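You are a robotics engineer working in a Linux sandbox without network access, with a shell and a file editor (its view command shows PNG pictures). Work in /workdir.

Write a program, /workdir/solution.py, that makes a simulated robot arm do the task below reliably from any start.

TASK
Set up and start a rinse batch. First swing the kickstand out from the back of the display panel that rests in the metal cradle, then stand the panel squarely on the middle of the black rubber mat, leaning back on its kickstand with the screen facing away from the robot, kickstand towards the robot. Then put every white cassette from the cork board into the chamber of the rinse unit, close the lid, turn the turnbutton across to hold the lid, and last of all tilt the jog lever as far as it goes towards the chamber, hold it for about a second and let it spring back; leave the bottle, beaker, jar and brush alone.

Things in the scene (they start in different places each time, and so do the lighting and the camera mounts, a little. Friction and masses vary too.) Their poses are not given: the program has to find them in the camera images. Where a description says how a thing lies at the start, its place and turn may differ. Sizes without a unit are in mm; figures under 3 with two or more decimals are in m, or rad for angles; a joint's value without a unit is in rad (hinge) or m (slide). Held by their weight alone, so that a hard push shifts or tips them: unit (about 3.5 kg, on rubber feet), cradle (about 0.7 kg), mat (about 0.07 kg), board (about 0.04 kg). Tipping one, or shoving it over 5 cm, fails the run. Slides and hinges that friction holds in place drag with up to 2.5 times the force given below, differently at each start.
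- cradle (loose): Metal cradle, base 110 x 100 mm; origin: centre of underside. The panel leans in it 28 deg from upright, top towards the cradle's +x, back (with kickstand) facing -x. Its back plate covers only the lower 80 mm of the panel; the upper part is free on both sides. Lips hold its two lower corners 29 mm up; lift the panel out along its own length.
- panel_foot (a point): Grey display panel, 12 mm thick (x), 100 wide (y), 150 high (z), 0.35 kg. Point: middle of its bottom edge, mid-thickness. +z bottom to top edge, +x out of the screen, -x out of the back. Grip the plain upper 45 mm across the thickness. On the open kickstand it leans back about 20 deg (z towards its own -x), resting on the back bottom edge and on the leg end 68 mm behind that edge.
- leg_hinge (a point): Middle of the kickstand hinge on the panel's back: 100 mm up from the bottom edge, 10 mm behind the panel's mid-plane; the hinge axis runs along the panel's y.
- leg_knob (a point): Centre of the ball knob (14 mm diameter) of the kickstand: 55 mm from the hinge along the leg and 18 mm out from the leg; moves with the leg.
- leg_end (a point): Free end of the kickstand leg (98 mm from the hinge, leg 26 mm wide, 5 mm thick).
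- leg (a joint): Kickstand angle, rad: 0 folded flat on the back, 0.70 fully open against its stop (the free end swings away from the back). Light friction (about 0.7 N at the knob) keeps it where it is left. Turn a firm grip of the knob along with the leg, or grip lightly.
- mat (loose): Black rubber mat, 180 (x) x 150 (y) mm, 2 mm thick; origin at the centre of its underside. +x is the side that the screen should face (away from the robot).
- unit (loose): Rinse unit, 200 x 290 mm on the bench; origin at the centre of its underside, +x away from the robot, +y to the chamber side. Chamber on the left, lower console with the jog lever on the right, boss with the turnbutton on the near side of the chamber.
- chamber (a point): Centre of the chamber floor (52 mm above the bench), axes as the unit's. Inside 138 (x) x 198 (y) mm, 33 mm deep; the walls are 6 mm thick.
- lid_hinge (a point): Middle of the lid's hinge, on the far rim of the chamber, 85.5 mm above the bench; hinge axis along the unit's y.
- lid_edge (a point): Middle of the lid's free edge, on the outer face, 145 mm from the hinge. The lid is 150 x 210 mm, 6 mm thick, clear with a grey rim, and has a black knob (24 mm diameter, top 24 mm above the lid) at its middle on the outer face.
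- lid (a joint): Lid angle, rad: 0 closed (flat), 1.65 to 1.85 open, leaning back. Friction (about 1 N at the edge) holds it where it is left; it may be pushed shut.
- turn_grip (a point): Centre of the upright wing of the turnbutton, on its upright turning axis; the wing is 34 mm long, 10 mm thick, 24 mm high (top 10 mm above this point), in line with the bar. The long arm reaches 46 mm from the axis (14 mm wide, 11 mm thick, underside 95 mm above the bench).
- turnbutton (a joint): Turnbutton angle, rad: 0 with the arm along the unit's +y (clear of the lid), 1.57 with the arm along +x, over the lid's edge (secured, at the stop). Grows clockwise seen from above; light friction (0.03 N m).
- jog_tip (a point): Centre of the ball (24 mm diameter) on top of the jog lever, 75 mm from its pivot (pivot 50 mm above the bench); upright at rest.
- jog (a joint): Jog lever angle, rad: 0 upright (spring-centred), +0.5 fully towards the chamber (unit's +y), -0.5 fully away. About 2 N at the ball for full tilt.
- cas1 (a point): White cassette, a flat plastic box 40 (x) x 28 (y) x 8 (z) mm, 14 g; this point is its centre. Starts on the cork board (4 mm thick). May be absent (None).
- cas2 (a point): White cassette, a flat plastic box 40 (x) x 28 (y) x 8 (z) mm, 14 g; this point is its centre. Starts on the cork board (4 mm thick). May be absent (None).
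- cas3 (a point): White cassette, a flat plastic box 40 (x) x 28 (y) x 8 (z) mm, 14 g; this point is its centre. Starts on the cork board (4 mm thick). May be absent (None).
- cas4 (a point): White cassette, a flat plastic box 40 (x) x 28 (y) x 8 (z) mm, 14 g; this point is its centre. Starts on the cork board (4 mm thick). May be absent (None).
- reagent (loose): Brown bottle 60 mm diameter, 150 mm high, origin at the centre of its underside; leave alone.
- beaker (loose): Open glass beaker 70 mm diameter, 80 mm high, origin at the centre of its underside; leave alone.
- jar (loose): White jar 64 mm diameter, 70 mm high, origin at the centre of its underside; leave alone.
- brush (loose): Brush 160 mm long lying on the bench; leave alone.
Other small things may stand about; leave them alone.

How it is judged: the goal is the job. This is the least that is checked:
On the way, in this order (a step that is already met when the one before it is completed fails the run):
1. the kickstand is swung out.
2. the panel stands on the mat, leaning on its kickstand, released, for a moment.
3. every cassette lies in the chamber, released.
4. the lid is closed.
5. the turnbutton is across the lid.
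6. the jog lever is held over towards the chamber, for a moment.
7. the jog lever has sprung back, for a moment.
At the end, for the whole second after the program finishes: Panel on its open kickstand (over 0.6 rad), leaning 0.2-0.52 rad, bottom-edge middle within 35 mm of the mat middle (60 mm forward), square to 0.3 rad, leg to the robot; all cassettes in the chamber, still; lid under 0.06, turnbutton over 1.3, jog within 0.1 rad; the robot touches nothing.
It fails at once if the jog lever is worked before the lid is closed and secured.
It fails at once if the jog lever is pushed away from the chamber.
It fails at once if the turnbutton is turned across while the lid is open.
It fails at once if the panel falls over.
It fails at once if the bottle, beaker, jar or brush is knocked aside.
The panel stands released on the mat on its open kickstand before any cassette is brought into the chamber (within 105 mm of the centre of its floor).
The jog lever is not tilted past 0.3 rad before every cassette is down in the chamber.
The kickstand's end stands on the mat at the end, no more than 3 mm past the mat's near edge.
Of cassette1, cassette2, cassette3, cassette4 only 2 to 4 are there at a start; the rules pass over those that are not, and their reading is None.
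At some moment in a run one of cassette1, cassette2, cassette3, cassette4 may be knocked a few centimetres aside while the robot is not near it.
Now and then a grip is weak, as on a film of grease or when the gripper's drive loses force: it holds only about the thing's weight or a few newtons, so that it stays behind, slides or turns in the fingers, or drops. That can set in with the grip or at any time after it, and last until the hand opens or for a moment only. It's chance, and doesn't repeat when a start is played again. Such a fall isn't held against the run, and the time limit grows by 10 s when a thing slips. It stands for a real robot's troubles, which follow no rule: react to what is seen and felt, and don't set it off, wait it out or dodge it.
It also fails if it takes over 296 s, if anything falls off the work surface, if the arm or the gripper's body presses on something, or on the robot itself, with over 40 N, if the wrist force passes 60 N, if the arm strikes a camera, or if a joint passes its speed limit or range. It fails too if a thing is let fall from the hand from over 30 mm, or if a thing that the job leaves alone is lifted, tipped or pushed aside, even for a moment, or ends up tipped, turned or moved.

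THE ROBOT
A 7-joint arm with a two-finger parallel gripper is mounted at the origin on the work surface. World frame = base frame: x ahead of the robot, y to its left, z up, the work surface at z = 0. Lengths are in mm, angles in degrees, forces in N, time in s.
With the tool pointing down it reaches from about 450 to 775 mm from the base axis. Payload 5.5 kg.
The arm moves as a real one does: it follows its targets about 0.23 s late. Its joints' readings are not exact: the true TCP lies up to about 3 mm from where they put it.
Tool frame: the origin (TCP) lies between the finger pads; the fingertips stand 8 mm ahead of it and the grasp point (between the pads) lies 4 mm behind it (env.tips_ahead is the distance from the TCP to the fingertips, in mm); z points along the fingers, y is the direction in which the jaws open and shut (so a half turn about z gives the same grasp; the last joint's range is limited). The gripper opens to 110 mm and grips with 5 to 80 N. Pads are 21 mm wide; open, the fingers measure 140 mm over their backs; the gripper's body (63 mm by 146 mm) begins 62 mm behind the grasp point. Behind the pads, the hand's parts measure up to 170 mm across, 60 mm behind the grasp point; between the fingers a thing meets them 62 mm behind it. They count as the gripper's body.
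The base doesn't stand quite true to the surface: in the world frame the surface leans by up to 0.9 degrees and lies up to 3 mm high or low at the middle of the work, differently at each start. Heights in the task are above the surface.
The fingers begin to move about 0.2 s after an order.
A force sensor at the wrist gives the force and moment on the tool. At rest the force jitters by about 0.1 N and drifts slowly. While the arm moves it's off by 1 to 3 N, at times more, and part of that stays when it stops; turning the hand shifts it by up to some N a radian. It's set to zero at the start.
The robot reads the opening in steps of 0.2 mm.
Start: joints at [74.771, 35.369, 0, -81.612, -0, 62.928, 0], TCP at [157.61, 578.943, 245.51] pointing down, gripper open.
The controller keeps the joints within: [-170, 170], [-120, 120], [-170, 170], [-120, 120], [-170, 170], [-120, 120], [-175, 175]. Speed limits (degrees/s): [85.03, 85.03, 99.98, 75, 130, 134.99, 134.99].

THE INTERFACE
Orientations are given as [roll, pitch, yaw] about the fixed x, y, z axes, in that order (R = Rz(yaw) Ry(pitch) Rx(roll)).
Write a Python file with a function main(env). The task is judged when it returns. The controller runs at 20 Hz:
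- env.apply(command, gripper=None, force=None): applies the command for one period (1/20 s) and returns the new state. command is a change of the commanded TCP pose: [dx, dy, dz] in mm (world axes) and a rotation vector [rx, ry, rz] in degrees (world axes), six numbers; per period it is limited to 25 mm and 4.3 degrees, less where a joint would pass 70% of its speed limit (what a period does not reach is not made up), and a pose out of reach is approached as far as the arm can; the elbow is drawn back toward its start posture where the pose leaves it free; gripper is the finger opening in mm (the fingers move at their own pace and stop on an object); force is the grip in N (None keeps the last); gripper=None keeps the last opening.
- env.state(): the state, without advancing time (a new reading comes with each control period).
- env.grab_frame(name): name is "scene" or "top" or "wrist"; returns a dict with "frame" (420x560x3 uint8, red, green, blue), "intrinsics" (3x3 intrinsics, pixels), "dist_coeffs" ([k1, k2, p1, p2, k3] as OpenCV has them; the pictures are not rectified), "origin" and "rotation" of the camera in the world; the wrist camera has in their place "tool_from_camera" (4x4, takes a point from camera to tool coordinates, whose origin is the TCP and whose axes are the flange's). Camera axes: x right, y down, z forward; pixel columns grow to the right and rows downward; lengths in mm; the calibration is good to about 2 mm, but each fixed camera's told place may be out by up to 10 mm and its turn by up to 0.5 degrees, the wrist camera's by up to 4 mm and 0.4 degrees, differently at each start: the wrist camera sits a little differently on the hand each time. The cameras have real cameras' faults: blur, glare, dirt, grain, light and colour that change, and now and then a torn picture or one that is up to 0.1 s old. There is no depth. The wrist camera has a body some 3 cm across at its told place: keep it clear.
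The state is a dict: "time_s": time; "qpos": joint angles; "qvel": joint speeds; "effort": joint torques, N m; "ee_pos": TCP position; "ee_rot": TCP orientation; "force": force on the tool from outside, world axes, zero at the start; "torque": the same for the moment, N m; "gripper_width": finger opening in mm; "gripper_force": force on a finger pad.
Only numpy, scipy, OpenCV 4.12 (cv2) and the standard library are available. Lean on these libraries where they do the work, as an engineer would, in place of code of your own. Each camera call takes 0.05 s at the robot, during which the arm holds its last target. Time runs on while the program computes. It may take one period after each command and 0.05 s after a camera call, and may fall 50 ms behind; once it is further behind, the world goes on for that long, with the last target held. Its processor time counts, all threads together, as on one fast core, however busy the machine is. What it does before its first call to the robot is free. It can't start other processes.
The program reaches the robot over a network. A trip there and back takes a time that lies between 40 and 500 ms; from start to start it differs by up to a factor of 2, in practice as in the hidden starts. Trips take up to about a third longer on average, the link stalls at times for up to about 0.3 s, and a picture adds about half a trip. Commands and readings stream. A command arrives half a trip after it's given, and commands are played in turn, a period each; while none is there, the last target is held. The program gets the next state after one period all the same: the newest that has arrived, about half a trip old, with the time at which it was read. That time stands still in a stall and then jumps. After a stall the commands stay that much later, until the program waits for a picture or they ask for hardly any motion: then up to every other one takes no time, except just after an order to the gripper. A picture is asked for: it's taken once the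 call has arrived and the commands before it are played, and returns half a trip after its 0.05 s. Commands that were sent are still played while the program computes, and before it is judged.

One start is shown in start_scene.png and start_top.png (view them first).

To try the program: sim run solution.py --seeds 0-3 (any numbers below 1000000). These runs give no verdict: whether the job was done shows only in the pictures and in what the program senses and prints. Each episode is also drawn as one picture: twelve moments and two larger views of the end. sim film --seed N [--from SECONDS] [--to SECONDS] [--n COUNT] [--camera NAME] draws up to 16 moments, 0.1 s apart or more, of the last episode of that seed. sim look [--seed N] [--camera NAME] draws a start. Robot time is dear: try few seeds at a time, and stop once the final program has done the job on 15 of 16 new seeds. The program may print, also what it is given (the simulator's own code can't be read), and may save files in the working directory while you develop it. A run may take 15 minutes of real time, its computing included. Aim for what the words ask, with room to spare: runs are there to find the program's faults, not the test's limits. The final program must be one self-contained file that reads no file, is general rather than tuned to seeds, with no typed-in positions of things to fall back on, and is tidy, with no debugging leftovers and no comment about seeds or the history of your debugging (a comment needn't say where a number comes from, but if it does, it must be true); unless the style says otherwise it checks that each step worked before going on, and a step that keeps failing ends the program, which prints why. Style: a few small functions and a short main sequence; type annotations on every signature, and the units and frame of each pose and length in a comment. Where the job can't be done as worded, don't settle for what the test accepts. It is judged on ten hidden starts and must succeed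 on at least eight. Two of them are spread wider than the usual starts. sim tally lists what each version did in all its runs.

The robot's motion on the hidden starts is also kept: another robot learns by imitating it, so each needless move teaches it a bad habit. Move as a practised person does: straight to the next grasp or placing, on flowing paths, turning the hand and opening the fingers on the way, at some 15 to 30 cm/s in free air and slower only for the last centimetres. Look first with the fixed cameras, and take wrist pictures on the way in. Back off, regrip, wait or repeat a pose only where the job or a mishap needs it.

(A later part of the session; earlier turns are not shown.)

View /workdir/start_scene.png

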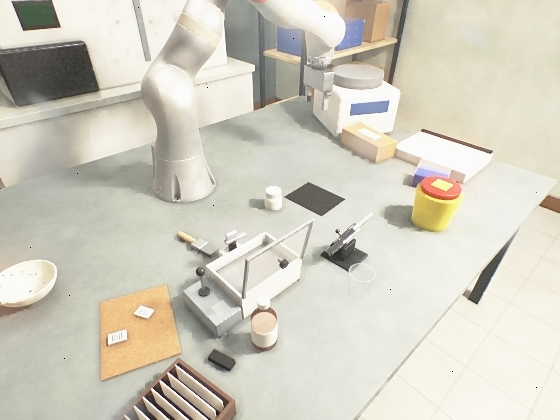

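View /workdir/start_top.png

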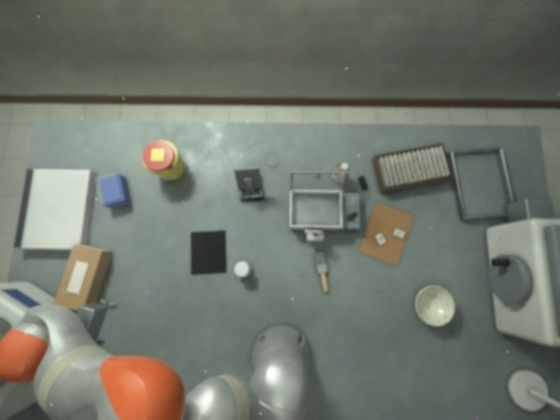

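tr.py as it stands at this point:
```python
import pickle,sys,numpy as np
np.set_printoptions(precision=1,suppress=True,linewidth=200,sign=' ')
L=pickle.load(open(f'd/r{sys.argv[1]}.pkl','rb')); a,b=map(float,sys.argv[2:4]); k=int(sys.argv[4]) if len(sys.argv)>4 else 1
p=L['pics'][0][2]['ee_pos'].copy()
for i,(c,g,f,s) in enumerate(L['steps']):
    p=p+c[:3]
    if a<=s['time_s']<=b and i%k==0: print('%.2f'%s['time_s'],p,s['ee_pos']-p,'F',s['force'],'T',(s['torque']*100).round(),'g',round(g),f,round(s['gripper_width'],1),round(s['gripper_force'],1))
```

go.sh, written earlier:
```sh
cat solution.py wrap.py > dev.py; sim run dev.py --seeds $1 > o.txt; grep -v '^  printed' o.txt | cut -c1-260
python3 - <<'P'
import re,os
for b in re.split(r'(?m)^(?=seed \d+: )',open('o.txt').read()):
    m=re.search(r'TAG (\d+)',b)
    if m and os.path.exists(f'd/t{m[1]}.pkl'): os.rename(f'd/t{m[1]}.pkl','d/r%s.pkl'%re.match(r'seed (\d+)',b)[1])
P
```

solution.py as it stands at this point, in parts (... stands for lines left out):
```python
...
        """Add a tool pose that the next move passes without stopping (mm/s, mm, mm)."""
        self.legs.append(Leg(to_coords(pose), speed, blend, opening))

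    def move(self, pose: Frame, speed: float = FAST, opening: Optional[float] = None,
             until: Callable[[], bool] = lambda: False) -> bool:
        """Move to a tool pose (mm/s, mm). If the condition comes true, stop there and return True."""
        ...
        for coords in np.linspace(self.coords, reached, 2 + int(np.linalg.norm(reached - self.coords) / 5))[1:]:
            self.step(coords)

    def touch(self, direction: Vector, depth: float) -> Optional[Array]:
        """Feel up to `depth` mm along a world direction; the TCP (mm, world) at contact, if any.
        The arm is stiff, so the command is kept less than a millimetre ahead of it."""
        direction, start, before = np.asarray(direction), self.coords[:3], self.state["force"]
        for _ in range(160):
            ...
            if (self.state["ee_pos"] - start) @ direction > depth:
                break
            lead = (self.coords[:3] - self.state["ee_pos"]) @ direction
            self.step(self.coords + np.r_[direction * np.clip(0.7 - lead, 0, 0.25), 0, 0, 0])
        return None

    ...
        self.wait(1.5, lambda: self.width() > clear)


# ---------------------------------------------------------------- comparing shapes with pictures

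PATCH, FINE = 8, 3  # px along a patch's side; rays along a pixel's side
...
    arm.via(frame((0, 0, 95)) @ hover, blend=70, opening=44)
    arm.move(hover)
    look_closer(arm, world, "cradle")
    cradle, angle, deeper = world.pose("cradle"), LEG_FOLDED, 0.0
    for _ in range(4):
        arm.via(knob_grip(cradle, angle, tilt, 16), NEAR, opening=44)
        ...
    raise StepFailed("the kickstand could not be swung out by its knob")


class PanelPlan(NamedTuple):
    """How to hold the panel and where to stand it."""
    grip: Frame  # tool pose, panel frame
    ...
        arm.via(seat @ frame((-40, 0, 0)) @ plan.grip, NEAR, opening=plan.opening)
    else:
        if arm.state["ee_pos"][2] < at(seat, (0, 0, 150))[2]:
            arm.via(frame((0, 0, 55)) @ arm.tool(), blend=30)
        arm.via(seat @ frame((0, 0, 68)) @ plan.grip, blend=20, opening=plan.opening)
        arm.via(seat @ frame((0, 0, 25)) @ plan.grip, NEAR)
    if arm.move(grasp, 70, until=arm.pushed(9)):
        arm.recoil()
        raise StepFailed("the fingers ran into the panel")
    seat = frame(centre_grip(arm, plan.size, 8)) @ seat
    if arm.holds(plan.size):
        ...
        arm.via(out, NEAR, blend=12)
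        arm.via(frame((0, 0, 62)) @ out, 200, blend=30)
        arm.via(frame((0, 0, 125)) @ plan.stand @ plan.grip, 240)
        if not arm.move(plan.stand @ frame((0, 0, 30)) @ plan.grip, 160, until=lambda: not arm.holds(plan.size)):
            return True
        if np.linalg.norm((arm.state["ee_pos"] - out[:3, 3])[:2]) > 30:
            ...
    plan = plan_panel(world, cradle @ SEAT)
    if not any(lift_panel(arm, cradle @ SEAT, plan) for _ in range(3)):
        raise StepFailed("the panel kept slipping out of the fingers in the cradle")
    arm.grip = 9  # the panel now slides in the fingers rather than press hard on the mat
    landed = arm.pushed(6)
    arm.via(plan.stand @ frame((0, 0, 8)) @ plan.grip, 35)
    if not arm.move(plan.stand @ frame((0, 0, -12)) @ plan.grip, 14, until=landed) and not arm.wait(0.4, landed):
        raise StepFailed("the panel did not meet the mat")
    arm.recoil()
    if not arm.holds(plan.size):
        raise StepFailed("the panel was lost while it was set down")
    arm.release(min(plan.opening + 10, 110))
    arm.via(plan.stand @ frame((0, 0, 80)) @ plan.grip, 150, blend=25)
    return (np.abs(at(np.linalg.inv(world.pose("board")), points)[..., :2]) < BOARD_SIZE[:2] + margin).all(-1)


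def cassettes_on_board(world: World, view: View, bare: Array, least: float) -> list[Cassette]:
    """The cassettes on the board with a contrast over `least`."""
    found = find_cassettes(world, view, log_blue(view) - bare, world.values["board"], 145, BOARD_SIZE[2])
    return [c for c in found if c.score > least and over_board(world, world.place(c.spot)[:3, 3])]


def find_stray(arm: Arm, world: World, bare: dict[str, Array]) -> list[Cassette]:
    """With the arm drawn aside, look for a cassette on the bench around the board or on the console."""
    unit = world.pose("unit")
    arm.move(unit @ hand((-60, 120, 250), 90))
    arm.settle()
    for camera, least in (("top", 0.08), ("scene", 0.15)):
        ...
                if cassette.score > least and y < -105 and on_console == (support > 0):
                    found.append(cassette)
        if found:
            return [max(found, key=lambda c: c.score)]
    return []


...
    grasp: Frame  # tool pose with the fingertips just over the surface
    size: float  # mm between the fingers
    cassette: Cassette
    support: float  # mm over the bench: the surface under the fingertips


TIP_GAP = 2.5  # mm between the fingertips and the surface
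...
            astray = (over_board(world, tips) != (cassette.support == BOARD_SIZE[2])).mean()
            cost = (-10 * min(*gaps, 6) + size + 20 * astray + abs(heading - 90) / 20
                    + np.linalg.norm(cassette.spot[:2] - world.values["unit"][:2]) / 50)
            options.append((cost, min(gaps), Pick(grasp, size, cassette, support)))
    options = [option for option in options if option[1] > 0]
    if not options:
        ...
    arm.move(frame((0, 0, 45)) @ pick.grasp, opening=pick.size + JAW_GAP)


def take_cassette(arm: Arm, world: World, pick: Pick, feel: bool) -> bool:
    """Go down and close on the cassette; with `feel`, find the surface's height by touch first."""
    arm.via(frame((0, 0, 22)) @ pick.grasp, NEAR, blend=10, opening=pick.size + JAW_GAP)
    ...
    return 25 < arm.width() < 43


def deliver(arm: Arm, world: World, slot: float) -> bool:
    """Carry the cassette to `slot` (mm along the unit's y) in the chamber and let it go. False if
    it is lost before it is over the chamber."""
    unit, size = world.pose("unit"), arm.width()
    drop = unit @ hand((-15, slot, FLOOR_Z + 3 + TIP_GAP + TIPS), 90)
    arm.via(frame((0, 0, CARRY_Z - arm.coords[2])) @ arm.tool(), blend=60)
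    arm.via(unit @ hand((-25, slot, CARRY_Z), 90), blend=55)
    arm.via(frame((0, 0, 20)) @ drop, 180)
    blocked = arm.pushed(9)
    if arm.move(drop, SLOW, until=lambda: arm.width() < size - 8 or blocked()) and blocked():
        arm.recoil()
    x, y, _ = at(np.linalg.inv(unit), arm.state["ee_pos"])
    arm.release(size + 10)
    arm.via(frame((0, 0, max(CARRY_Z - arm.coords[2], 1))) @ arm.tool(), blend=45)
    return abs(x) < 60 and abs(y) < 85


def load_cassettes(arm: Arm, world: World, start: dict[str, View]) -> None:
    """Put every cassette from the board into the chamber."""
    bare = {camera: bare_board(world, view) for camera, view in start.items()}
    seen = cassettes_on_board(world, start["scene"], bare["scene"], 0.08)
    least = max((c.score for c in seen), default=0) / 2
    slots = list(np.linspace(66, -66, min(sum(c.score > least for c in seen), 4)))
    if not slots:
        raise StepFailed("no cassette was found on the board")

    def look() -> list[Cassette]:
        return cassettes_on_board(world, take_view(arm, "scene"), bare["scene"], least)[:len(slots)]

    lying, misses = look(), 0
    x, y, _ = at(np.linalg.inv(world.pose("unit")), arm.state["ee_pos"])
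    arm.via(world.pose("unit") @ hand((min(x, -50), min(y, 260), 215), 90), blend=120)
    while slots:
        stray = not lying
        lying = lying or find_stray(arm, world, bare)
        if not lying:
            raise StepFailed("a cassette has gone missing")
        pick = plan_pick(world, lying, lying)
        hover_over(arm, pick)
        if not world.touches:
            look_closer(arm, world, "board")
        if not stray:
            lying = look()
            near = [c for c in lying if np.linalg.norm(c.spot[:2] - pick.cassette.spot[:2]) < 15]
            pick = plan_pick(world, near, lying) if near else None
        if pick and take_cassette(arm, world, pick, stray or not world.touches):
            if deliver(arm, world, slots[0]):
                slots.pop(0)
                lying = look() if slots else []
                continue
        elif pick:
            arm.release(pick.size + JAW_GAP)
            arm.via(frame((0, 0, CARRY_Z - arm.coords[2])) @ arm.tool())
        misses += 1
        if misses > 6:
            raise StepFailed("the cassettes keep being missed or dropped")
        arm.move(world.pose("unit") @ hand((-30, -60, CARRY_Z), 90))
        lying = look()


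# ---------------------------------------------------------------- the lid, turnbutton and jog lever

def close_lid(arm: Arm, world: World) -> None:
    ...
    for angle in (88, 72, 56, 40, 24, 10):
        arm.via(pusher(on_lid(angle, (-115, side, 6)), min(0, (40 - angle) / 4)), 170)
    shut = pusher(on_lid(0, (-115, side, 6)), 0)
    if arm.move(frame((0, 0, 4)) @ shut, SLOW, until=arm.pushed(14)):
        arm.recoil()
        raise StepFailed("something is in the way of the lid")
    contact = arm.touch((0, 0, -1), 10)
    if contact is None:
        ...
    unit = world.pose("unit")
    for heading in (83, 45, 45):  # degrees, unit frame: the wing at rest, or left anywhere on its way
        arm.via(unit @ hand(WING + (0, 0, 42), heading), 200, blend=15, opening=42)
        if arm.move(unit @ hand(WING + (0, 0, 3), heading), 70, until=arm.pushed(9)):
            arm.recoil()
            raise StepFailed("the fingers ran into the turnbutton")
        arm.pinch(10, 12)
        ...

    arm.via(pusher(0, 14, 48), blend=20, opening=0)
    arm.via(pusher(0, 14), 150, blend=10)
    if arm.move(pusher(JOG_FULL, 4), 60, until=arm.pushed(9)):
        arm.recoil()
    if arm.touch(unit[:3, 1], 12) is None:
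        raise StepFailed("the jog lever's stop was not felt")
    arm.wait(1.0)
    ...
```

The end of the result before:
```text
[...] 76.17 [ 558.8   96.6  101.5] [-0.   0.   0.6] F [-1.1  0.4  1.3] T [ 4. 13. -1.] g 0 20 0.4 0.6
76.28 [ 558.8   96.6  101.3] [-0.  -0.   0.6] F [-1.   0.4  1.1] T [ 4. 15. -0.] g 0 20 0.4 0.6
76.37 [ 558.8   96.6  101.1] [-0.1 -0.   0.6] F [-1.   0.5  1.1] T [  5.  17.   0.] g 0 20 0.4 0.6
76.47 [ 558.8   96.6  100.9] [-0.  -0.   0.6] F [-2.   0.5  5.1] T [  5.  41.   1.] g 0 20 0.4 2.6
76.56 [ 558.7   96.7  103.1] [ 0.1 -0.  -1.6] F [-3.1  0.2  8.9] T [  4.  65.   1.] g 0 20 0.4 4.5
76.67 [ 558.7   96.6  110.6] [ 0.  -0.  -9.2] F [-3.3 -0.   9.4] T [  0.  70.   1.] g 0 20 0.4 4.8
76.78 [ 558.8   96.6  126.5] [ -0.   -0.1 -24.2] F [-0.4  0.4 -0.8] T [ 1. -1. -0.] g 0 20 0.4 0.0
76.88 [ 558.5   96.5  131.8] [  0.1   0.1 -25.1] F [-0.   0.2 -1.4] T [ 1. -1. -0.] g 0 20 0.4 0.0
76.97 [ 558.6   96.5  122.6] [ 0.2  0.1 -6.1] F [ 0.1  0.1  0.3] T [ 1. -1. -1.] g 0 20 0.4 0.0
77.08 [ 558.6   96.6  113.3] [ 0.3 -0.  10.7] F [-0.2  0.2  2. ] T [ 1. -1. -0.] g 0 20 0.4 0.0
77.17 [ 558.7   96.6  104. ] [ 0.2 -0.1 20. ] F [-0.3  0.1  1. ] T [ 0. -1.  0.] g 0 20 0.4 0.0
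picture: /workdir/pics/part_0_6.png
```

```bash
cd /workdir; python3 - <<'E'
s=open('solution.py').read()
def rep(a,b,n=1):
    global s
    assert s.count(a)>=1,a
    s=s.replace(a,b)
def between(a,b,new):
    global s
    i=s.index(a); j=s.index(b,i); s=s[:i]+new+s[j:]
between("    def move(self","    def touch(",'''    def move(self, pose: Frame, speed: float = FAST, opening: Optional[float] = None, resistance: float = np.inf,
             until: Callable[[], bool] = lambda: False) -> bool:
        """Move to a tool pose (mm/s, mm). Stops short and returns True if the last stretch meets
        `resistance` N more than at its start, or if the condition comes true."""
        self.via(pose, speed, opening=opening)
        legs, self.legs = self.legs, []
        travel = legs[-1].goal[:3] - (legs[-2].goal if len(legs) > 1 else self.coords)[:3]
        travel /= np.linalg.norm(travel) + 1e-9
        before = self.state["force"]
        for coords, leg in timed_path(self.coords, legs):
            self.opening = self.opening if leg.opening is None else leg.opening
            self.step(coords)
            if leg is not legs[-1]:
                before = (before + self.state["force"]) / 2
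            elif (before - self.state["force"]) @ travel > resistance:
                self.recoil()
                return True
            if until():
                return True
        return False

    def recoil(self) -> None:
        """Take back the part of the command that the arm has not yet carried out."""
        reached = np.r_[self.state["ee_pos"], self.coords[3:]]
        for coords in np.linspace(self.coords, reached, 2 + int(np.linalg.norm(reached - self.coords) / 7))[1:]:
            self.step(coords)

''')
rep("np.clip(0.7 - lead, 0, 0.25)","np.clip(1 - lead, 0, 0.25)")
rep("is kept less than a millimetre ahead","is kept within a millimetre")
rep("within a millimetre of it","within a millimetre of it")
between("    cradle, angle, deeper = world","class PanelPlan",'''    cradle, angle = world.pose("cradle"), LEG_FOLDED
    for _ in range(5):
        inward = at(frame(turn=(0, 0, world.values["cradle"][2])) @ frame(turn=(0, 28 + angle, 0)), (1, 0, 0))
        arm.via(knob_grip(cradle, angle, tilt, 16), NEAR, opening=44)
        if arm.move(knob_grip(cradle, angle, tilt), 30, resistance=4):
            cradle = frame(arm.coords[:3] - knob_grip(cradle, angle, tilt)[:3, 3] - 5 * inward) @ cradle
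            continue
        cradle = frame(centre_grip(arm, 14, 6)) @ cradle
        if not arm.holds(14):  # shut on nothing, or on the leg
            cradle = frame(inward * (5 if arm.width() < 14 else -7)) @ cradle
            arm.release(44)
            continue
        for step in np.linspace(angle, max(angle + 1, LEG_OPEN - 5), 5)[1:]:
            arm.via(knob_grip(cradle, step, tilt), SLOW)
        stopped = arm.move(knob_grip(cradle, LEG_OPEN + 14, tilt), 12, resistance=1.5, until=lambda: not arm.holds(14))
        held, risen = arm.holds(14), arm.state["ee_pos"][2] - knob_grip(cradle, 0, tilt)[2, 3]
        arm.release(44)
        if stopped and held:
            return cradle
        angle = np.clip(risen - 12, angle, LEG_OPEN - 4)  # the knob rises about 1 mm a degree
    raise StepFailed("the kickstand could not be swung out by its knob")


''')
rep('''    if arm.move(grasp, 70, until=arm.pushed(9)):
        arm.recoil()
''','''    if arm.move(grasp, 70, resistance=7):
''')
between("    arm.grip = 9 ","    if not arm.holds(plan.size):\n        raise StepFailed(\"the panel was lost",'''    arm.grip = 8  # the panel now slides in the fingers rather than press hard on the mat
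    if not arm.move(plan.stand @ frame((0, 0, -20)) @ plan.grip, 22, resistance=5.5):
        raise StepFailed("the panel did not meet the mat")
''')
rep("plan.stand @ frame((0, 0, 30)) @ plan.grip, 160","plan.stand @ frame((0, 0, 22)) @ plan.grip, 160")
between("def cassettes_on_board","def find_stray",'''def cassettes_by_board(world: World, view: View, bare: Array, least: float, margin: float) -> list[Cassette]:
    """The cassettes with a contrast over `least`, on the board or within `margin` mm of it."""
    found = find_cassettes(world, view, log_blue(view) - bare, world.values["board"], 150 + margin, BOARD_SIZE[2])
    centres = [world.place(c.spot)[:3, 3] for c in found]
    return [c._replace(support=c.support * over_board(world, centre)) for c, centre in zip(found, centres)
            if c.score > least and over_board(world, centre, margin)]


''')
rep('''    support: float  # mm over the bench: the surface under the fingertips
''','''    on_board: bool  # whether both fingertips come down on the board
''')
rep("Pick(grasp, size, cassette, support)))","Pick(grasp, size, cassette, over_board(world, tips, -2).all())))")
between("def take_cassette","def deliver",'''def take_cassette(arm: Arm, world: World, pick: Pick) -> bool:
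    """Go down and close on the cassette. A surface that has not been touched yet is felt for."""
    feel = not world.touches or pick.cassette.support != BOARD_SIZE[2]
    arm.via(frame((0, 0, 20)) @ pick.grasp, NEAR, blend=10, opening=pick.size + JAW_GAP)
    if arm.move(frame((0, 0, 2.5 * feel)) @ pick.grasp, SLOW, resistance=6):
        return False
    if feel:
        contact = arm.touch((0, 0, -1), 14)
        if contact is None:
            raise StepFailed("the surface under the cassette was not where it was seen")
        arm.move(frame(contact + (0, 0, TIP_GAP) - pick.grasp[:3, 3]) @ pick.grasp, SLOW)
    arm.pinch(pick.size, 20)
    if feel and pick.on_board:
        world.touches.append(contact - (0, 0, TIPS + BOARD_SIZE[2]))
        world.fit()
    return 25 < arm.width() < 43


''')
rep('''    blocked = arm.pushed(9)
    if arm.move(drop, SLOW, until=lambda: arm.width() < size - 8 or blocked()) and blocked():
        arm.recoil()
''','''    arm.move(drop, SLOW, resistance=6, until=lambda: arm.width() < size - 8)
''')
rep('cassettes_on_board(world, start["scene"], bare["scene"], 0.08)','cassettes_by_board(world, start["scene"], bare["scene"], 0.08, 0)')
between("    def look() ->","# ---------------------------------------------------------------- the lid",'''    def look() -> list[Cassette]:
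        return cassettes_by_board(world, take_view(arm, "scene"), bare["scene"], least, 45)[:len(slots)]

    lying, misses, calibrated = look(), 0, False
    x, y, _ = at(np.linalg.inv(world.pose("unit")), arm.state["ee_pos"])
    arm.via(world.pose("unit") @ hand((min(x, -50), min(y, 260), 215), 90), blend=120)
    while slots:
        if misses > 7:
            raise StepFailed("the cassettes keep being missed or dropped")
        stray = not lying
        lying = lying or find_stray(arm, world, bare)
        pick = plan_pick(world, lying, lying)
        hover_over(arm, pick)
        if not calibrated:
            look_closer(arm, world, "board")
            calibrated = True
        if not stray:
            lying = look()
            still_there = [c for c in lying if np.linalg.norm(c.spot[:2] - pick.cassette.spot[:2]) < 15]
            if not still_there:
                misses += 1
                continue
            pick = plan_pick(world, still_there, lying)
        if take_cassette(arm, world, pick) and deliver(arm, world, slots[0]):
            slots.pop(0)
        else:
            misses += 1
            arm.release(pick.size + JAW_GAP)
            arm.move(frame((0, 0, max(0, 70 - arm.coords[2]))) @ from_coords(arm.coords))
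        lying = look() if slots else []


''')
rep('''    x, y, _ = at(np.linalg.inv(unit), arm.state["ee_pos"])
    arm.release(size + 10)
    arm.via(frame((0, 0, max(CARRY_Z - arm.coords[2], 1))) @ arm.tool(), blend=45)
    return abs(x) < 60 and abs(y) < 85
''','''    x, y, _ = at(np.linalg.inv(unit), arm.state["ee_pos"])
    if abs(x) > 60 or abs(y) > 85:
        return False
    arm.release(size + 10)
    arm.via(raised(arm, CARRY_Z), blend=45)
    return True
''')
rep("    arm.via(frame((0, 0, CARRY_Z - arm.coords[2])) @ arm.tool(), blend=60)","    arm.via(raised(arm, CARRY_Z), blend=60)")
rep("arm.move(frame((0, 0, max(0, 70 - arm.coords[2]))) @ from_coords(arm.coords))","arm.move(raised(arm, pick.grasp[2, 3] + 60))")
rep("arm.via(frame((0, 0, 55)) @ arm.tool(), blend=30)","arm.via(raised(arm, arm.coords[2] + 55), blend=30)")
rep('''    arm.move(unit @ hand((-60, 120, 250), 90))''','''    if not arm.legs:
        arm.via(raised(arm, CARRY_Z))
    arm.move(unit @ hand((-60, 120, 250), 90))''')
rep("            return [max(found, key=lambda c: c.score)]\n    return []","            return [max(found, key=lambda c: c.score)]\n    raise StepFailed(\"a cassette has gone missing\")")
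rep('''# ---------------------------------------------------------------- comparing''','''def raised(arm: Arm, height: float) -> Frame:
    """The commanded tool pose, taken straight up to at least that height (mm, world)."""
    return frame((*arm.coords[:2], max(arm.coords[2], height)), orientation(arm.coords).as_rotvec(degrees=True))


# ---------------------------------------------------------------- comparing''')
rep('''SLOW, until=arm.pushed(14)):
        arm.recoil()
''','''SLOW, resistance=12):
''')
rep('''70, until=arm.pushed(9)):
            arm.recoil()
''','''70, resistance=7):
''')
rep('''    if arm.move(pusher(JOG_FULL, 4), 60, until=arm.pushed(9)):
        arm.recoil()
''','''    arm.move(pusher(JOG_FULL, 3), 60, resistance=8)
''')
rep("frame((0, 0, 4)) @ shut","frame((0, 0, 3.5)) @ shut")
open('solution.py','w').write(s)
E
grep -n "pushed\|from_coords" solution.py; sed -i 's/cassettes_on_board(w,V\[.scene.\],bare_board(w,V\[.scene.\]),.08)/cassettes_by_board(w,V["scene"],bare_board(w,V["scene"]),.08,0)/' off.py; bash go.sh 1,3 2>&1 | tail -60
```

```text
seed 1: ran (63.68 s, 1.57 s of it while the program computed)
  peaks (forces smoothed over 0.04 s; joint_speed as a share of its limit): {'wrist_N': 30.37, 'joint_speed': 0.58}
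    survey 0.0-0.0 {'bench': [-2.4, 0.2, 0.6], 'mat': [493.1, 459.5, 9.0], 'unit': [530.2, 2.0, 6.0], 'cradle': [519.9, 250.9, 28.5]}
    look_closer 4.4-5.0 {'bench': [-2.3, 0.2, 0.6], 'mat': [492.7, 461.1, 9.1], 'unit': [530.2, 3.7, 6.0], 'cradle': [519.7, 252.4, 28.6]}
    centre_grip 6.6-7.4 (array([0., 0., 0.]), 13.216000000000001)
    open_kickstand 0.0-9.4 
    plan_panel 9.4-9.4 (12, array([544.3, 264.8, 125.7, -13.3,  25.1, 118.7]), array([479.3, 458.4, 115.8,   3. , -17.2,  99. ]))
    centre_grip 12.2-13.2 (array([0., 0., 0.]), 12.544)
    lift_panel 9.4-16.4 True
    stand_panel 9.4-18.5 
    look_closer 23.2-23.7 {'bench': [-1.8, 0.1, 0.6], 'mat': [494.9, 458.3, 9.0], 'unit': [531.7, 0.4, 6.0], 'cradle': [521.6, 249.6, 28.6]}
      touch 25.2-27.3 3.5
    take_cassette 23.7-28.2 (True, array([ 446.1, -289.1,  160. ]), 0.44, np.float64(28.0), 27.8, np.float64(1.5))
    deliver 28.2-32.3 True
    take_cassette 35.9-37.6 (True, array([ 388.1, -347. ,  176. ]), 0.49, np.float64(28.0), 27.8, np.float64(0.0))
    deliver 37.6-41.6 True
      touch 45.6-48.7 3.5
    close_lid 41.6-48.7 {'bench': [-0.7, 0.1, 0.6], 'mat': [495.5, 457.2, 9.1], 'unit': [532.6, -0.5, 6.0], 'cradle': [522.3, 248.5, 28.6]}
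    secure_lid 48.7-54.1 
      touch 56.4-59.0 3.9
    jog 54.1-62.0 
    The rinse batch is started.
    TAG 354522 wrist 0.0
seed 3: ran (66.14 s, 1.8 s of it while the program computed)
  peaks (forces smoothed over 0.04 s; joint_speed as a share of its limit): {'wrist_N': 30.37, 'joint_speed': 0.58}
    survey 0.0-0.0 {'bench': [0.4, -0.1, -0.7], 'mat': [505.1, 287.8, 9.0], 'unit': [548.7, -81.3, 1.4], 'cradle': [687.4, 127.9, 1.2]}
    look_closer 5.0-5.5 {'bench': [0.2, 0.4, -0.3], 'mat': [510.0, 288.8, 9.2], 'unit': [553.6, -79.1, 1.6], 'cradle': [691.8, 132.8, 0.2]}
    centre_grip 7.2-8.2 (array([0., 0., 0.]), 13.216000000000001)
    open_kickstand 0.0-10.3 
    plan_panel 10.3-10.3 (100, array([717.7, 131.9, 129.4,   0.4,  11.7,   0.3]), array([494.7, 285.6, 118.1,   5.8, -33.9,   9.1]))
    centre_grip 12.1-12.7 (array([0., 0., 0.]), 100.128)
    lift_panel 10.3-17.4 True
    stand_panel 10.3-19.8 
    look_closer 25.5-26.1 {'bench': [-1.1, 0.5, -0.5], 'mat': [509.2, 289.3, 8.9], 'unit': [550.9, -80.0, 1.3], 'cradle': [691.9, 132.3, 0.1]}
      touch 27.9-30.7 5.9
    take_cassette 26.1-31.4 (True, array([ 459.4, -410.8,   48. ]), 0.48, np.float64(28.0), 27.8, np.float64(-0.9))
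    deliver 31.4-35.0 True
    take_cassette 38.4-40.2 (True, array([ 393.6, -340.4,  156. ]), 0.6, np.float64(28.0), 27.6, np.float64(0.0))
    deliver 40.2-44.0 True
      touch 48.0-50.8 4.8
    close_lid 44.0-50.8 {'bench': [-1.3, 0.5, -0.5], 'mat': [509.2, 289.3, 8.9], 'unit': [550.8, -79.8, 1.3], 'cradle': [691.9, 132.3, 0.2]}
    secure_lid 50.8-56.2 
      touch 58.5-61.4 3.5
    jog 56.2-64.4 
    The rinse batch is started.
    TAG 347392 wrist 30.0
seed 1 drawn, picture: /workdir/pics/film_52_1.png
seed 3 drawn, picture: /workdir/pics/film_52_3.png
2 run
```

View /workdir/pics/film_52_3.png

```bash
cd /workdir; python3 tr.py 1 7.3 9.5 2; echo; python3 tr.py 3 8.9 10.4 2; echo; python3 tr.py 3 17.4 20.2 3; echo; python3 tr.py 1 50 54.3 4; echo; python3 tr.py 1 55.5 61 4; python3 tr.py 1 26.8 27.8 1;  sim film --seed 3 --from 7 --to 22 --n 16 --camera scene
```

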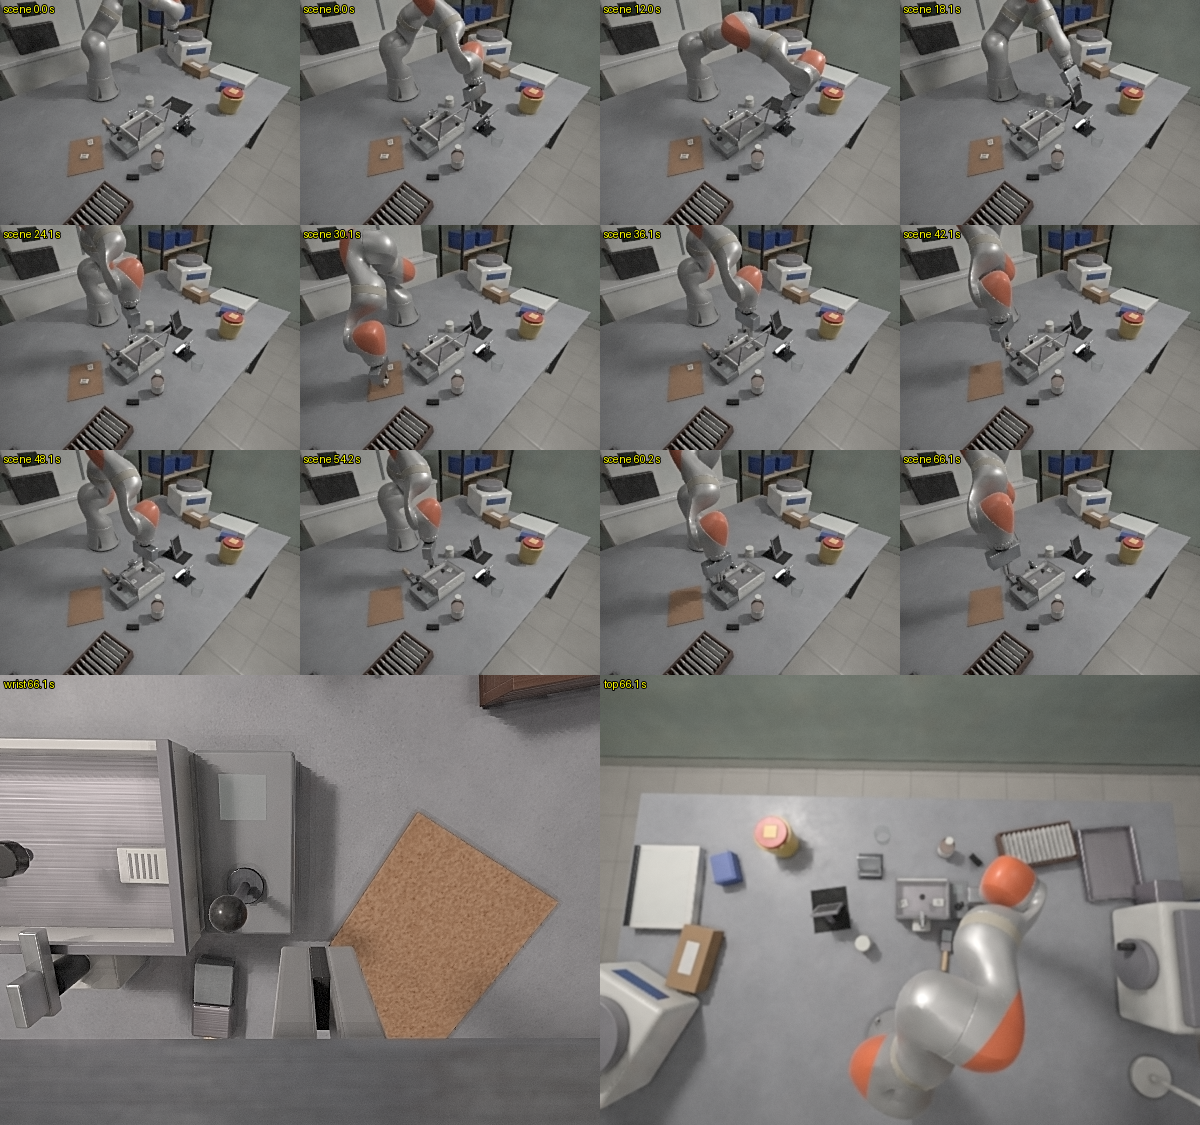

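```text
7.38 [ 488.4  234.8   76.1] [ 0.  -0.1  0. ] F [-0.6 -0.4 -0.5] T [-24.  32.  -1.] g 0 6 13.2 6.0
7.47 [ 486.7  233.8   78.6] [ 1.7  0.9 -2.6] F [-0.6 -0.5 -0.2] T [-25.  33.  -1.] g 0 6 13.2 6.0
7.58 [ 484.4  232.6   82.3] [ 3.9  2.1 -6.1] F [ 0.4  0.3 -1.6] T [-14.  19.  -0.] g 0 6 13.2 6.0
7.68 [ 482.4  231.4   86.1] [ 5.2  2.9 -8.9] F [ 0.6 -0.1 -1.6] T [-11.  19.   1.] g 0 6 13.2 6.0
7.78 [ 480.6  230.4   90.2] [  5.5   3.1 -10.6] F [ 0.4  0.  -1.3] T [-11.  19.   0.] g 0 6 13.2 6.0
7.88 [ 479.2  229.6   94.3] [  5.3   3.  -11.6] F [ 0.6  0.7 -1.9] T [-9. 18.  1.] g 0 6 13.2 6.0
7.98 [ 478.   228.9   98.6] [  4.7   2.6 -12.3] F [ 0.6  0.5 -1.2] T [-10.  15.   0.] g 0 6 13.2 6.0
8.08 [ 477.1  228.4  103. ] [  3.9   2.2 -12.8] F [ 0.4  0.6 -1.5] T [-12.  15.  -0.] g 0 6 13.2 6.0
8.18 [ 476.8  228.2  105.9] [  2.8   1.6 -11.6] F [ 0.7  0.6 -2. ] T [-10.  16.   0.] g 0 6 13.2 6.0
8.28 [ 476.7  228.2  107.1] [ 1.7  1.  -8.6] F [-0.1  0.9 -1.4] T [-9. 19.  1.] g 0 6 13.2 6.0
8.38 [ 476.7  228.1  108.3] [ 0.9  0.6 -6.2] F [ 0.2  0.5 -1.2] T [-9. 19.  1.] g 0 6 13.2 6.0
8.48 [ 476.7  228.1  109.5] [ 0.5  0.3 -4.8] F [ 0.5  0.8 -2.1] T [-11.  19.   0.] g 0 6 13.2 6.0
8.57 [ 476.7  228.1  110.7] [ 0.3  0.1 -4.3] F [ 0.6  0.5 -2.1] T [-12.  19.   0.] g 0 6 13.2 6.0
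8.68 [ 476.7  228.1  111.9] [ 0.1  0.1 -3.9] F [ 0.4  0.5 -2.3] T [-12.  20.   0.] g 0 6 13.2 6.0
8.77 [ 476.7  228.1  113.1] [ 0.  0. -4.] F [ 0.6  0.5 -2.1] T [-12.  20.   1.] g 0 6 13.2 6.0
8.88 [ 476.8  228.1  114.3] [-0.   0.  -3.8] F [ 0.3  0.5 -2.1] T [-11.  21.   1.] g 0 6 13.2 6.0
8.98 [ 476.8  228.1  115.5] [-0.1  0.  -3.7] F [ 0.7  0.7 -5. ] T [-16.  25.   0.] g 0 6 13.2 6.0
9.08 [ 476.7  228.2  111.8] [-0.1 -0.1  1.1] F [ 0.1  0.1 -5.4] T [-25.  41.   0.] g 44 6 13.2 6.0
9.18 [ 476.7  228.2  111.8] [-0.1 -0.1  1.8] F [-0.4 -0.2 -3.3] T [-25.  43.  -0.] g 44 6 13.2 6.0
9.28 [ 476.7  228.2  111.8] [-0.2 -0.1  1.1] F [-2.1 -0.9 -1.5] T [-39.  66.  -0.] g 44 6 13.2 6.0
9.38 [ 476.7  228.2  111.8] [-0.  -0.   0.6] F [-0.9 -0.2 -0.2] T [-19.  31.   1.] g 44 6 27.3 0.0
9.47 [ 476.7  228.2  115.9] [-0.  -0.  -3.8] F [-0.8 -0.2 -0.1] T [-19.  32.   0.] g 44 6 41.7 0.0

8.90 [ 641.2  131.8  107.6] [  5.    0.1 -15.1] F [ 0.7 -0.5 -1.9] T [  3.  37.   1.] g 0 6 13.2 6.0
9.00 [ 641.   131.8  109.2] [  3.6   0.1 -12.5] F [ 1.3 -0.3 -1.7] T [  5.  31.   2.] g 0 6 13.2 6.0
9.11 [ 641.   131.8  110.4] [ 2.1  0.1 -9.2] F [ 1.2  0.  -1.7] T [  5.  32.   1.] g 0 6 13.2 6.0
9.20 [ 640.9  131.8  111.6] [ 1.3  0.  -7. ] F [ 0.7 -0.3 -1.3] T [-0. 34.  1.] g 0 6 13.2 6.0
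9.30 [ 640.9  131.8  112.8] [ 0.7  0.  -5.6] F [ 0.6 -0.4 -1.1] T [  1.  30.   1.] g 0 6 13.2 6.0
9.40 [ 640.9  131.7  114. ] [ 0.3  0.1 -4.9] F [ 0.6 -0.2 -1.5] T [  3.  32.   2.] g 0 6 13.2 6.0
9.50 [ 640.9  131.7  115.2] [ 0.2  0.  -4.6] F [ 0.6 -0.4 -1.3] T [  5.  38.   1.] g 0 6 13.2 6.0
9.60 [ 640.9  131.7  116.4] [ 0.   0.  -4.5] F [-0.1 -0.1 -1.5] T [  6.  47.   3.] g 0 6 13.2 6.0
9.70 [ 640.9  131.7  117.6] [-0.1  0.1 -4.5] F [-0.7 -0.  -1.7] T [  8.  57.   3.] g 0 6 13.2 6.0
9.79 [ 640.9  131.7  118.8] [-0.1  0.  -4.6] F [-1.1  0.3 -1.6] T [  9.  65.   3.] g 0 6 13.2 6.0
9.90 [ 640.8  131.8  115. ] [ 0.  -0.1  0.5] F [ 1.2 -0.5 -4.5] T [-1. 42.  1.] g 0 6 13.2 6.0
10.00 [ 640.8  131.8  115. ] [ 0.  -0.1  1.6] F [ 1.  -0.4 -4.9] T [-1. 43.  0.] g 44 6 13.2 6.0
10.10 [ 640.8  131.8  115. ] [ 0.1 -0.1  2.5] F [ 0.7 -0.3 -2.9] T [-2. 45.  0.] g 44 6 13.2 6.0
10.20 [ 640.8  131.8  115. ] [-0.1 -0.1  1.5] F [-1.7 -0.4 -1.4] T [-2. 75.  1.] g 44 6 13.2 6.0
10.31 [ 640.8  131.8  115. ] [ 0.  -0.   0.7] F [-0.2 -0.7 -0.2] T [-1. 38. -0.] g 44 6 27.3 0.0

17.40 [ 487.9  284.4  139.3] [  4.8   0.2  52.9] F [ 0.  -0.5 -3.7] T [-19. 117.   1.] g 0 60 99.7 60.0
17.55 [ 488.2  284.4  137.9] [  2.2   0.4  33.6] F [-0.7 -0.4 -3.2] T [-21. 117.   0.] g 0 8 99.7 60.0
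17.70 [ 488.7  284.5  136.3] [  0.2   0.2  16.8] F [ 1.5  1.2 -4.1] T [-17. 118.   5.] g 0 8 99.9 7.7
17.86 [ 489.3  284.6  134.6] [-1.2 -0.2  8.4] F [-0.6  0.2 -3.8] T [-22. 122.   1.] g 0 8 99.9 8.0
18.00 [ 490.3  284.8  131.4] [-2.1 -0.4  7.6] F [ 0.3 -0.3 -3.2] T [-21. 118.   0.] g 0 8 99.9 8.0
18.15 [ 491.4  285.   128.3] [-2.7 -0.6  8.3] F [ 0.3 -0.9 -3. ] T [-21. 117.  -0.] g 0 8 99.9 8.0
18.30 [ 492.4  285.2  125.2] [-3.  -0.6  9.1] F [ 0.3 -0.  -2.8] T [-20. 117.   0.] g 0 8 99.9 8.0
18.45 [ 493.4  285.4  122.1] [-3.2 -0.6  9.4] F [ 0.1 -0.2 -3.1] T [-21. 117.   0.] g 0 8 99.9 8.0
18.61 [ 494.5  285.6  118.9] [-3.1 -0.7  9.4] F [ 0.4 -0.1 -3.1] T [-21. 116.   0.] g 0 8 99.9 8.0
18.75 [ 495.5  285.7  115.8] [-3.2 -0.7  9.6] F [-0.2 -0.1 -3.4] T [-21. 117.  -0.] g 0 8 99.9 8.0
18.90 [ 496.5  285.9  112.7] [-3.3 -0.7  9.5] F [ 0.2 -0.2 -3. ] T [-21. 116.  -0.] g 0 8 99.9 8.0
19.05 [ 497.5  286.1  109.5] [-3.3 -0.7  9.6] F [ 0.  -0.2 -3.1] T [-21. 117.  -0.] g 0 8 99.9 8.0
19.20 [ 498.6  286.3  106.4] [-3.2 -0.5  9.7] F [-4.7  1.5 13.7] T [ 54.  20.  33.] g 0 8 99.9 8.0
19.34 [ 495.4  285.8  116.1] [ 1.3  0.4 -2.6] F [-4.4 -0.5 14.4] T [ 18.   2.   4.] g 110 8 99.9 8.0
19.51 [ 495.4  285.8  116.1] [ 2.4  0.6 -6. ] F [-3.6 -0.6 13.3] T [ 17.   1.   4.] g 110 8 99.9 8.0
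19.65 [ 495.4  285.8  116.1] [ 1.5  0.2 -4.9] F [ 0.2 -0.4 -2.9] T [-22. 119.  -1.] g 110 8 99.9 8.0
19.80 [ 495.4  285.8  116.1] [ 0.6  0.1 -1.7] F [ 0.5 -0.6  0.3] T [-14.  81.   0.] g 110 8 106.4 0.0

50.04 [436.6 -10.9 126.5] [  3.4   2.3  22.1] F [-0.3  0.   0.6] T [-2. -0.  1.] g 42 20 41.9 0.0
50.24 [436.5 -10.9 121.6] [  0.8   0.4  14.3] F [ 0.7  0.1 -0.2] T [-1. -1. -0.] g 38 12 42.1 0.0
50.44 [436.5 -10.9 121.6] [ 0.2  0.1  4. ] F [-0.1 -0.1  0.1] T [-1. -3. -0.] g 22 12 42.1 0.0
50.64 [436.5 -10.9 121.6] [ 0.  -0.   0.8] F [ 0.3  0.1  0.4] T [-1. -3.  0.] g 6 12 32.9 0.0
50.84 [436.5 -10.9 121.6] [-0.   0.   0.1] F [-2.9 -0.3  2.3] T [-7. 80. -4.] g 0 12 17.0 2.3
51.02 [436.5 -10.9 121.6] [-1.  -0.3 -0.1] F [-11.8  -6.5   9.9] T [-135.  246.   -3.] g 0 12 9.9 12.0
51.24 [436.5 -10.9 121.6] [-1.  -0.3 -0.1] F [-12.1  -6.4  10.5] T [-131.  251.   -2.] g 0 12 9.9 12.0
51.44 [436.5 -10.9 121.6] [-1.  -0.3 -0.1] F [-13.3  -5.9  12.2] T [-118.  270.   13.] g 0 12 9.9 12.0
51.64 [436.5 -10.9 121.6] [-1.2 -0.3 -0.1] F [-16.   -6.3  16.2] T [-119.  326.   14.] g 0 12 9.9 12.0
51.84 [436.5 -10.9 121.6] [-1.6 -0.2 -0.2] F [-19.5  -5.9  21.6] T [-104.  405.   14.] g 0 12 9.9 12.0
52.04 [436.5 -10.9 121.6] [-1.7 -0.  -0.2] F [-20.   -1.3  17.9] T [-12. 380.  12.] g 0 12 9.9 12.0
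52.23 [436.5 -10.9 121.6] [-1.6  0.2 -0.2] F [-19.5   2.4  17.7] T [  62.  381.   11.] g 0 12 9.9 12.0
52.44 [436.5 -10.9 121.6] [-1.5  0.4 -0.2] F [-19.2   7.1  16.6] T [ 140.  351.    9.] g 0 12 9.9 12.0
52.64 [436.5 -10.9 121.6] [-1.3  0.6 -0.2] F [-16.6   7.5  13.5] T [ 177.  302.    6.] g 0 12 9.9 12.0
52.84 [436.5 -10.9 121.6] [-1.1  0.6 -0.2] F [-14.3   9.    9.3] T [ 182.  261.    7.] g 0 12 9.9 12.0
53.04 [436.5 -10.9 121.6] [-1.1  0.6 -0.2] F [-13.9   7.7   7.4] T [ 154.  248.   24.] g 0 12 10.1 12.1
53.24 [436.5 -10.9 121.6] [-1.1  0.5 -0.2] F [-13.9   7.5   7.5] T [ 152.  248.   28.] g 0 12 10.1 12.2
53.44 [436.5 -10.9 121.6] [-1.1  0.5 -0.2] F [-14.    7.5   7.5] T [ 151.  249.   28.] g 0 12 10.1 12.2
53.62 [436.5 -10.9 121.6] [-1.1  0.5 -0.2] F [-13.9   7.6   7.5] T [ 151.  249.   29.] g 0 12 10.1 12.2
53.84 [436.5 -10.9 121.6] [-1.1  0.5 -0.2] F [-13.9   7.5   7.6] T [ 152.  250.   28.] g 42 12 10.1 12.2
54.04 [436.5 -10.9 121.6] [-1.1  0.5 -0.2] F [-13.9   7.5   7.6] T [ 152.  249.   28.] g 42 12 10.1 12.2
54.24 [436.6 -10.9 125.7] [-0.1  0.  -4.1] F [-1.1  0.   0.2] T [-0. -2.  1.] g 42 12 40.1 0.0

55.64 [ 522.2 -184.7  119.1] [-2.6  4.4 32.4] F [-0.7 -1.2  0.9] T [-7. -5.  0.] g 0 12 0.4 0.0
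55.84 [ 520.9 -173.1  117.5] [  0.9 -12.   12.2] F [-0.6 -1.3 -0.5] T [-4. -3.  0.] g 0 12 0.4 0.0
56.04 [ 519.7 -161.1  117.5] [  1.7 -16.9   2.6] F [-1.2  0.1  0.2] T [-2. -2.  1.] g 0 12 0.4 0.0
56.24 [ 518.4 -149.2  117.6] [  1.9 -18.    0.5] F [-0.6 -1.3  0.8] T [-9. -3.  1.] g 0 12 0.4 0.2
56.44 [ 517.6 -141.7  117.6] [  1.5 -13.8   0.1] F [-0.8 -1.7 -0.9] T [-24.  -4.   1.] g 0 12 0.4 0.6
56.64 [ 517.6 -141.7  117.6] [ 0.5 -4.4 -0. ] F [-1.  -1.8 -1.9] T [-39.  -9.   1.] g 0 12 0.4 1.0
56.84 [ 517.6 -141.7  117.6] [ 0.1 -1.1 -0. ] F [-0.7 -2.4 -2.3] T [-51.  -9.   1.] g 0 12 0.4 1.3
57.04 [ 517.6 -141.2  117.6] [ 0.  -0.9 -0.1] F [-0.6 -2.7 -2.3] T [-55. -10.   1.] g 0 12 0.4 1.3
57.24 [ 517.5 -140.7  117.6] [ 0.1 -0.9 -0.1] F [-0.8 -2.5 -2.3] T [-54.  -9.   0.] g 0 12 0.4 1.3
57.44 [ 517.5 -140.2  117.6] [ 0.  -0.9 -0.1] F [-0.6 -2.7 -2.9] T [-59. -10.   0.] g 0 12 0.4 1.4
57.64 [ 517.4 -139.8  117.6] [ 0.  -0.9 -0. ] F [-0.6 -2.7 -2.6] T [-59.  -8.   1.] g 0 12 0.4 1.4
57.84 [ 517.4 -139.3  117.6] [ 0.  -0.9 -0. ] F [-0.5 -2.8 -2.4] T [-59.  -8.   0.] g 0 12 0.4 1.4
58.04 [ 517.3 -138.9  117.6] [ 0.  -0.9 -0.1] F [-0.7 -2.9 -3. ] T [-65.  -9.   0.] g 0 12 0.4 1.5
58.24 [ 517.3 -138.4  117.6] [ 0.  -0.9 -0.1] F [-0.6 -3.  -2.7] T [-63.  -9.   0.] g 0 12 0.4 1.5
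58.44 [ 517.2 -137.9  117.6] [ 0.  -0.9 -0.1] F [-0.6 -3.2 -3.2] T [-69. -10.   1.] g 0 12 0.4 1.6
58.64 [ 517.2 -137.5  117.6] [ 0.  -0.9 -0.1] F [-0.6 -3.3 -2.6] T [-66.  -9.   0.] g 0 12 0.4 1.6
58.84 [ 517.1 -137.1  117.6] [ 0.  -0.9 -0.1] F [-0.3 -4.2 -3.3] T [-87. -10.   1.] g 0 12 0.4 2.1
59.02 [ 517.2 -137.8  117.6] [-0.1  0.  -0.1] F [-0.2 -7.2 -4.3] T [-148.  -17.    1.] g 0 12 0.4 3.6
59.15 [ 517.2 -137.8  117.6] [-0.1  0.1 -0.1] F [-0.  -8.5 -4.7] T [-176.  -20.    1.] g 0 12 0.4 4.3
59.43 [ 517.2 -137.8  117.6] [-0.1 -0.1 -0. ] F [-0.4 -4.  -3.1] T [-83. -11.   1.] g 0 12 0.4 2.0
59.64 [ 517.2 -137.8  117.6] [-0.1 -0.2 -0.1] F [-0.4 -3.4 -2.7] T [-70.  -9.   1.] g 0 12 0.4 1.7
59.84 [ 517.2 -137.8  117.6] [-0.  -0.2 -0. ] F [-0.5 -3.3 -2.8] T [-68. -11.   0.] g 0 12 0.4 1.6
60.04 [ 517.2 -137.8  117.6] [-0.1 -0.2 -0.1] F [-0.5 -3.3 -2.7] T [-68. -12.   1.] g 0 12 0.4 1.6
60.23 [ 518.2 -147.9  117.6] [-1.1  9.8 -0. ] F [-0.4 -3.3 -2.7] T [-67. -12.   1.] g 0 12 0.4 1.6
60.44 [ 519.7 -161.8  117.5] [-2.3 21.8  0.1] F [-1.2 -1.3  1.3] T [-22.  -2.   1.] g 0 12 0.4 0.7
60.64 [ 521.2 -175.7  117.5] [-2.7 26.4  0.1] F [-0.7 -0.7  1.5] T [-16.  -4.   0.] g 0 12 0.4 0.5
60.84 [ 522.6 -188.4  122. ] [-2.7 26.1 -4.4] F [-0.8 -0.5  1.1] T [-7. -2.  0.] g 0 12 0.4 0.2
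26.80 [ 446.3 -289.1   12.3] [-0. -0.  1.] F [-1.3  0.1  0.2] T [ 0. -2.  0.] g 41 8 41.0 0.0
26.80 [ 446.3 -289.1   12.3] [-0. -0.  1.] F [-1.3  0.1  0.2] T [ 0. -2.  0.] g 41 8 41.0 0.0
26.94 [ 446.3 -289.1   12.3] [-0.   0.   0.6] F [-1.2  0.3  0.1] T [-1. -2.  0.] g 41 8 41.0 0.0
26.98 [ 446.3 -289.1   12. ] [-0.  -0.   0.7] F [-1.1  0.3  0.1] T [-1. -3.  1.] g 41 8 41.0 0.0
27.04 [ 446.3 -289.1   11.8] [ 0.   0.   0.9] F [-1.1  0.3  0.1] T [-0. -2.  1.] g 41 8 41.0 0.0
27.09 [ 446.3 -289.1   11.7] [ 0.   0.   0.9] F [-1.1  0.3  0. ] T [-0. -2.  0.] g 41 8 41.0 0.0
27.13 [ 446.3 -289.1   11.6] [-0.  -0.   0.9] F [-1.   0.1  0.2] T [-1. -3.  1.] g 41 8 41.0 0.0
27.19 [ 446.3 -289.1   11.5] [-0.   0.   0.9] F [-1.1  0.3  0.1] T [-1. -2.  1.] g 41 8 41.0 0.0
27.24 [ 446.3 -289.1   11.4] [ 0.  -0.   0.9] F [-1.2  0.3  0.6] T [-0. -1.  1.] g 41 8 41.0 0.2
27.29 [ 446.3 -289.1   11.4] [-0.   0.   0.9] F [-2.2  1.2  6. ] T [ 6. 25. -1.] g 41 8 41.0 3.0
27.34 [ 446.3 -289.1   12.3] [-0. -0. -0.] F [-3.4  2.1 11.8] T [20. 53. -1.] g 41 8 41.0 5.9
27.39 [ 446.3 -289.1   13.3] [ 0.  -0.  -1.1] F [-4.7  2.9 17.1] T [35. 78. -1.] g 41 8 41.0 8.5
27.44 [ 446.3 -289.1   14.5] [ 0.  -0.1 -2.4] F [-5.7  3.6 21.8] T [ 50. 100.  -1.] g 41 8 41.0 10.8
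27.49 [ 446.3 -289.1   14.8] [ 0.  -0.1 -2.7] F [-6.7  4.2 25.9] T [ 62. 120.  -1.] g 41 8 41.0 12.9
27.54 [ 446.3 -289.1   14.8] [ 0.  -0.  -2.7] F [-7.2  4.7 29.2] T [ 72. 136.  -2.] g 37 20 41.0 14.5
27.59 [ 446.3 -289.1   14.8] [ 0.  -0.  -2.6] F [-6.6  4.1 24.8] T [ 63. 121.  -1.] g 33 20 41.0 12.3
27.63 [ 446.3 -289.1   14.8] [ 0.  -0.  -2.6] F [-4.8  3.  14.2] T [40. 81. -1.] g 29 20 41.0 7.1
27.69 [ 446.3 -289.1   14.8] [-0.  -0.1 -2.3] F [-1.1  0.2 -0.2] T [-0. -2.  0.] g 25 20 41.0 0.0
27.74 [ 446.3 -289.1   14.8] [-0.  -0.  -1.9] F [-1.3  0.2  0.2] T [-0. -2.  1.] g 21 20 41.0 0.0
27.79 [ 446.3 -289.1   14.8] [-0.  -0.  -1.4] F [-1.3  0.2  0.4] T [ 0. -2.  1.] g 0 20 41.0 0.0
picture: /workdir/pics/part_1_3.png
```

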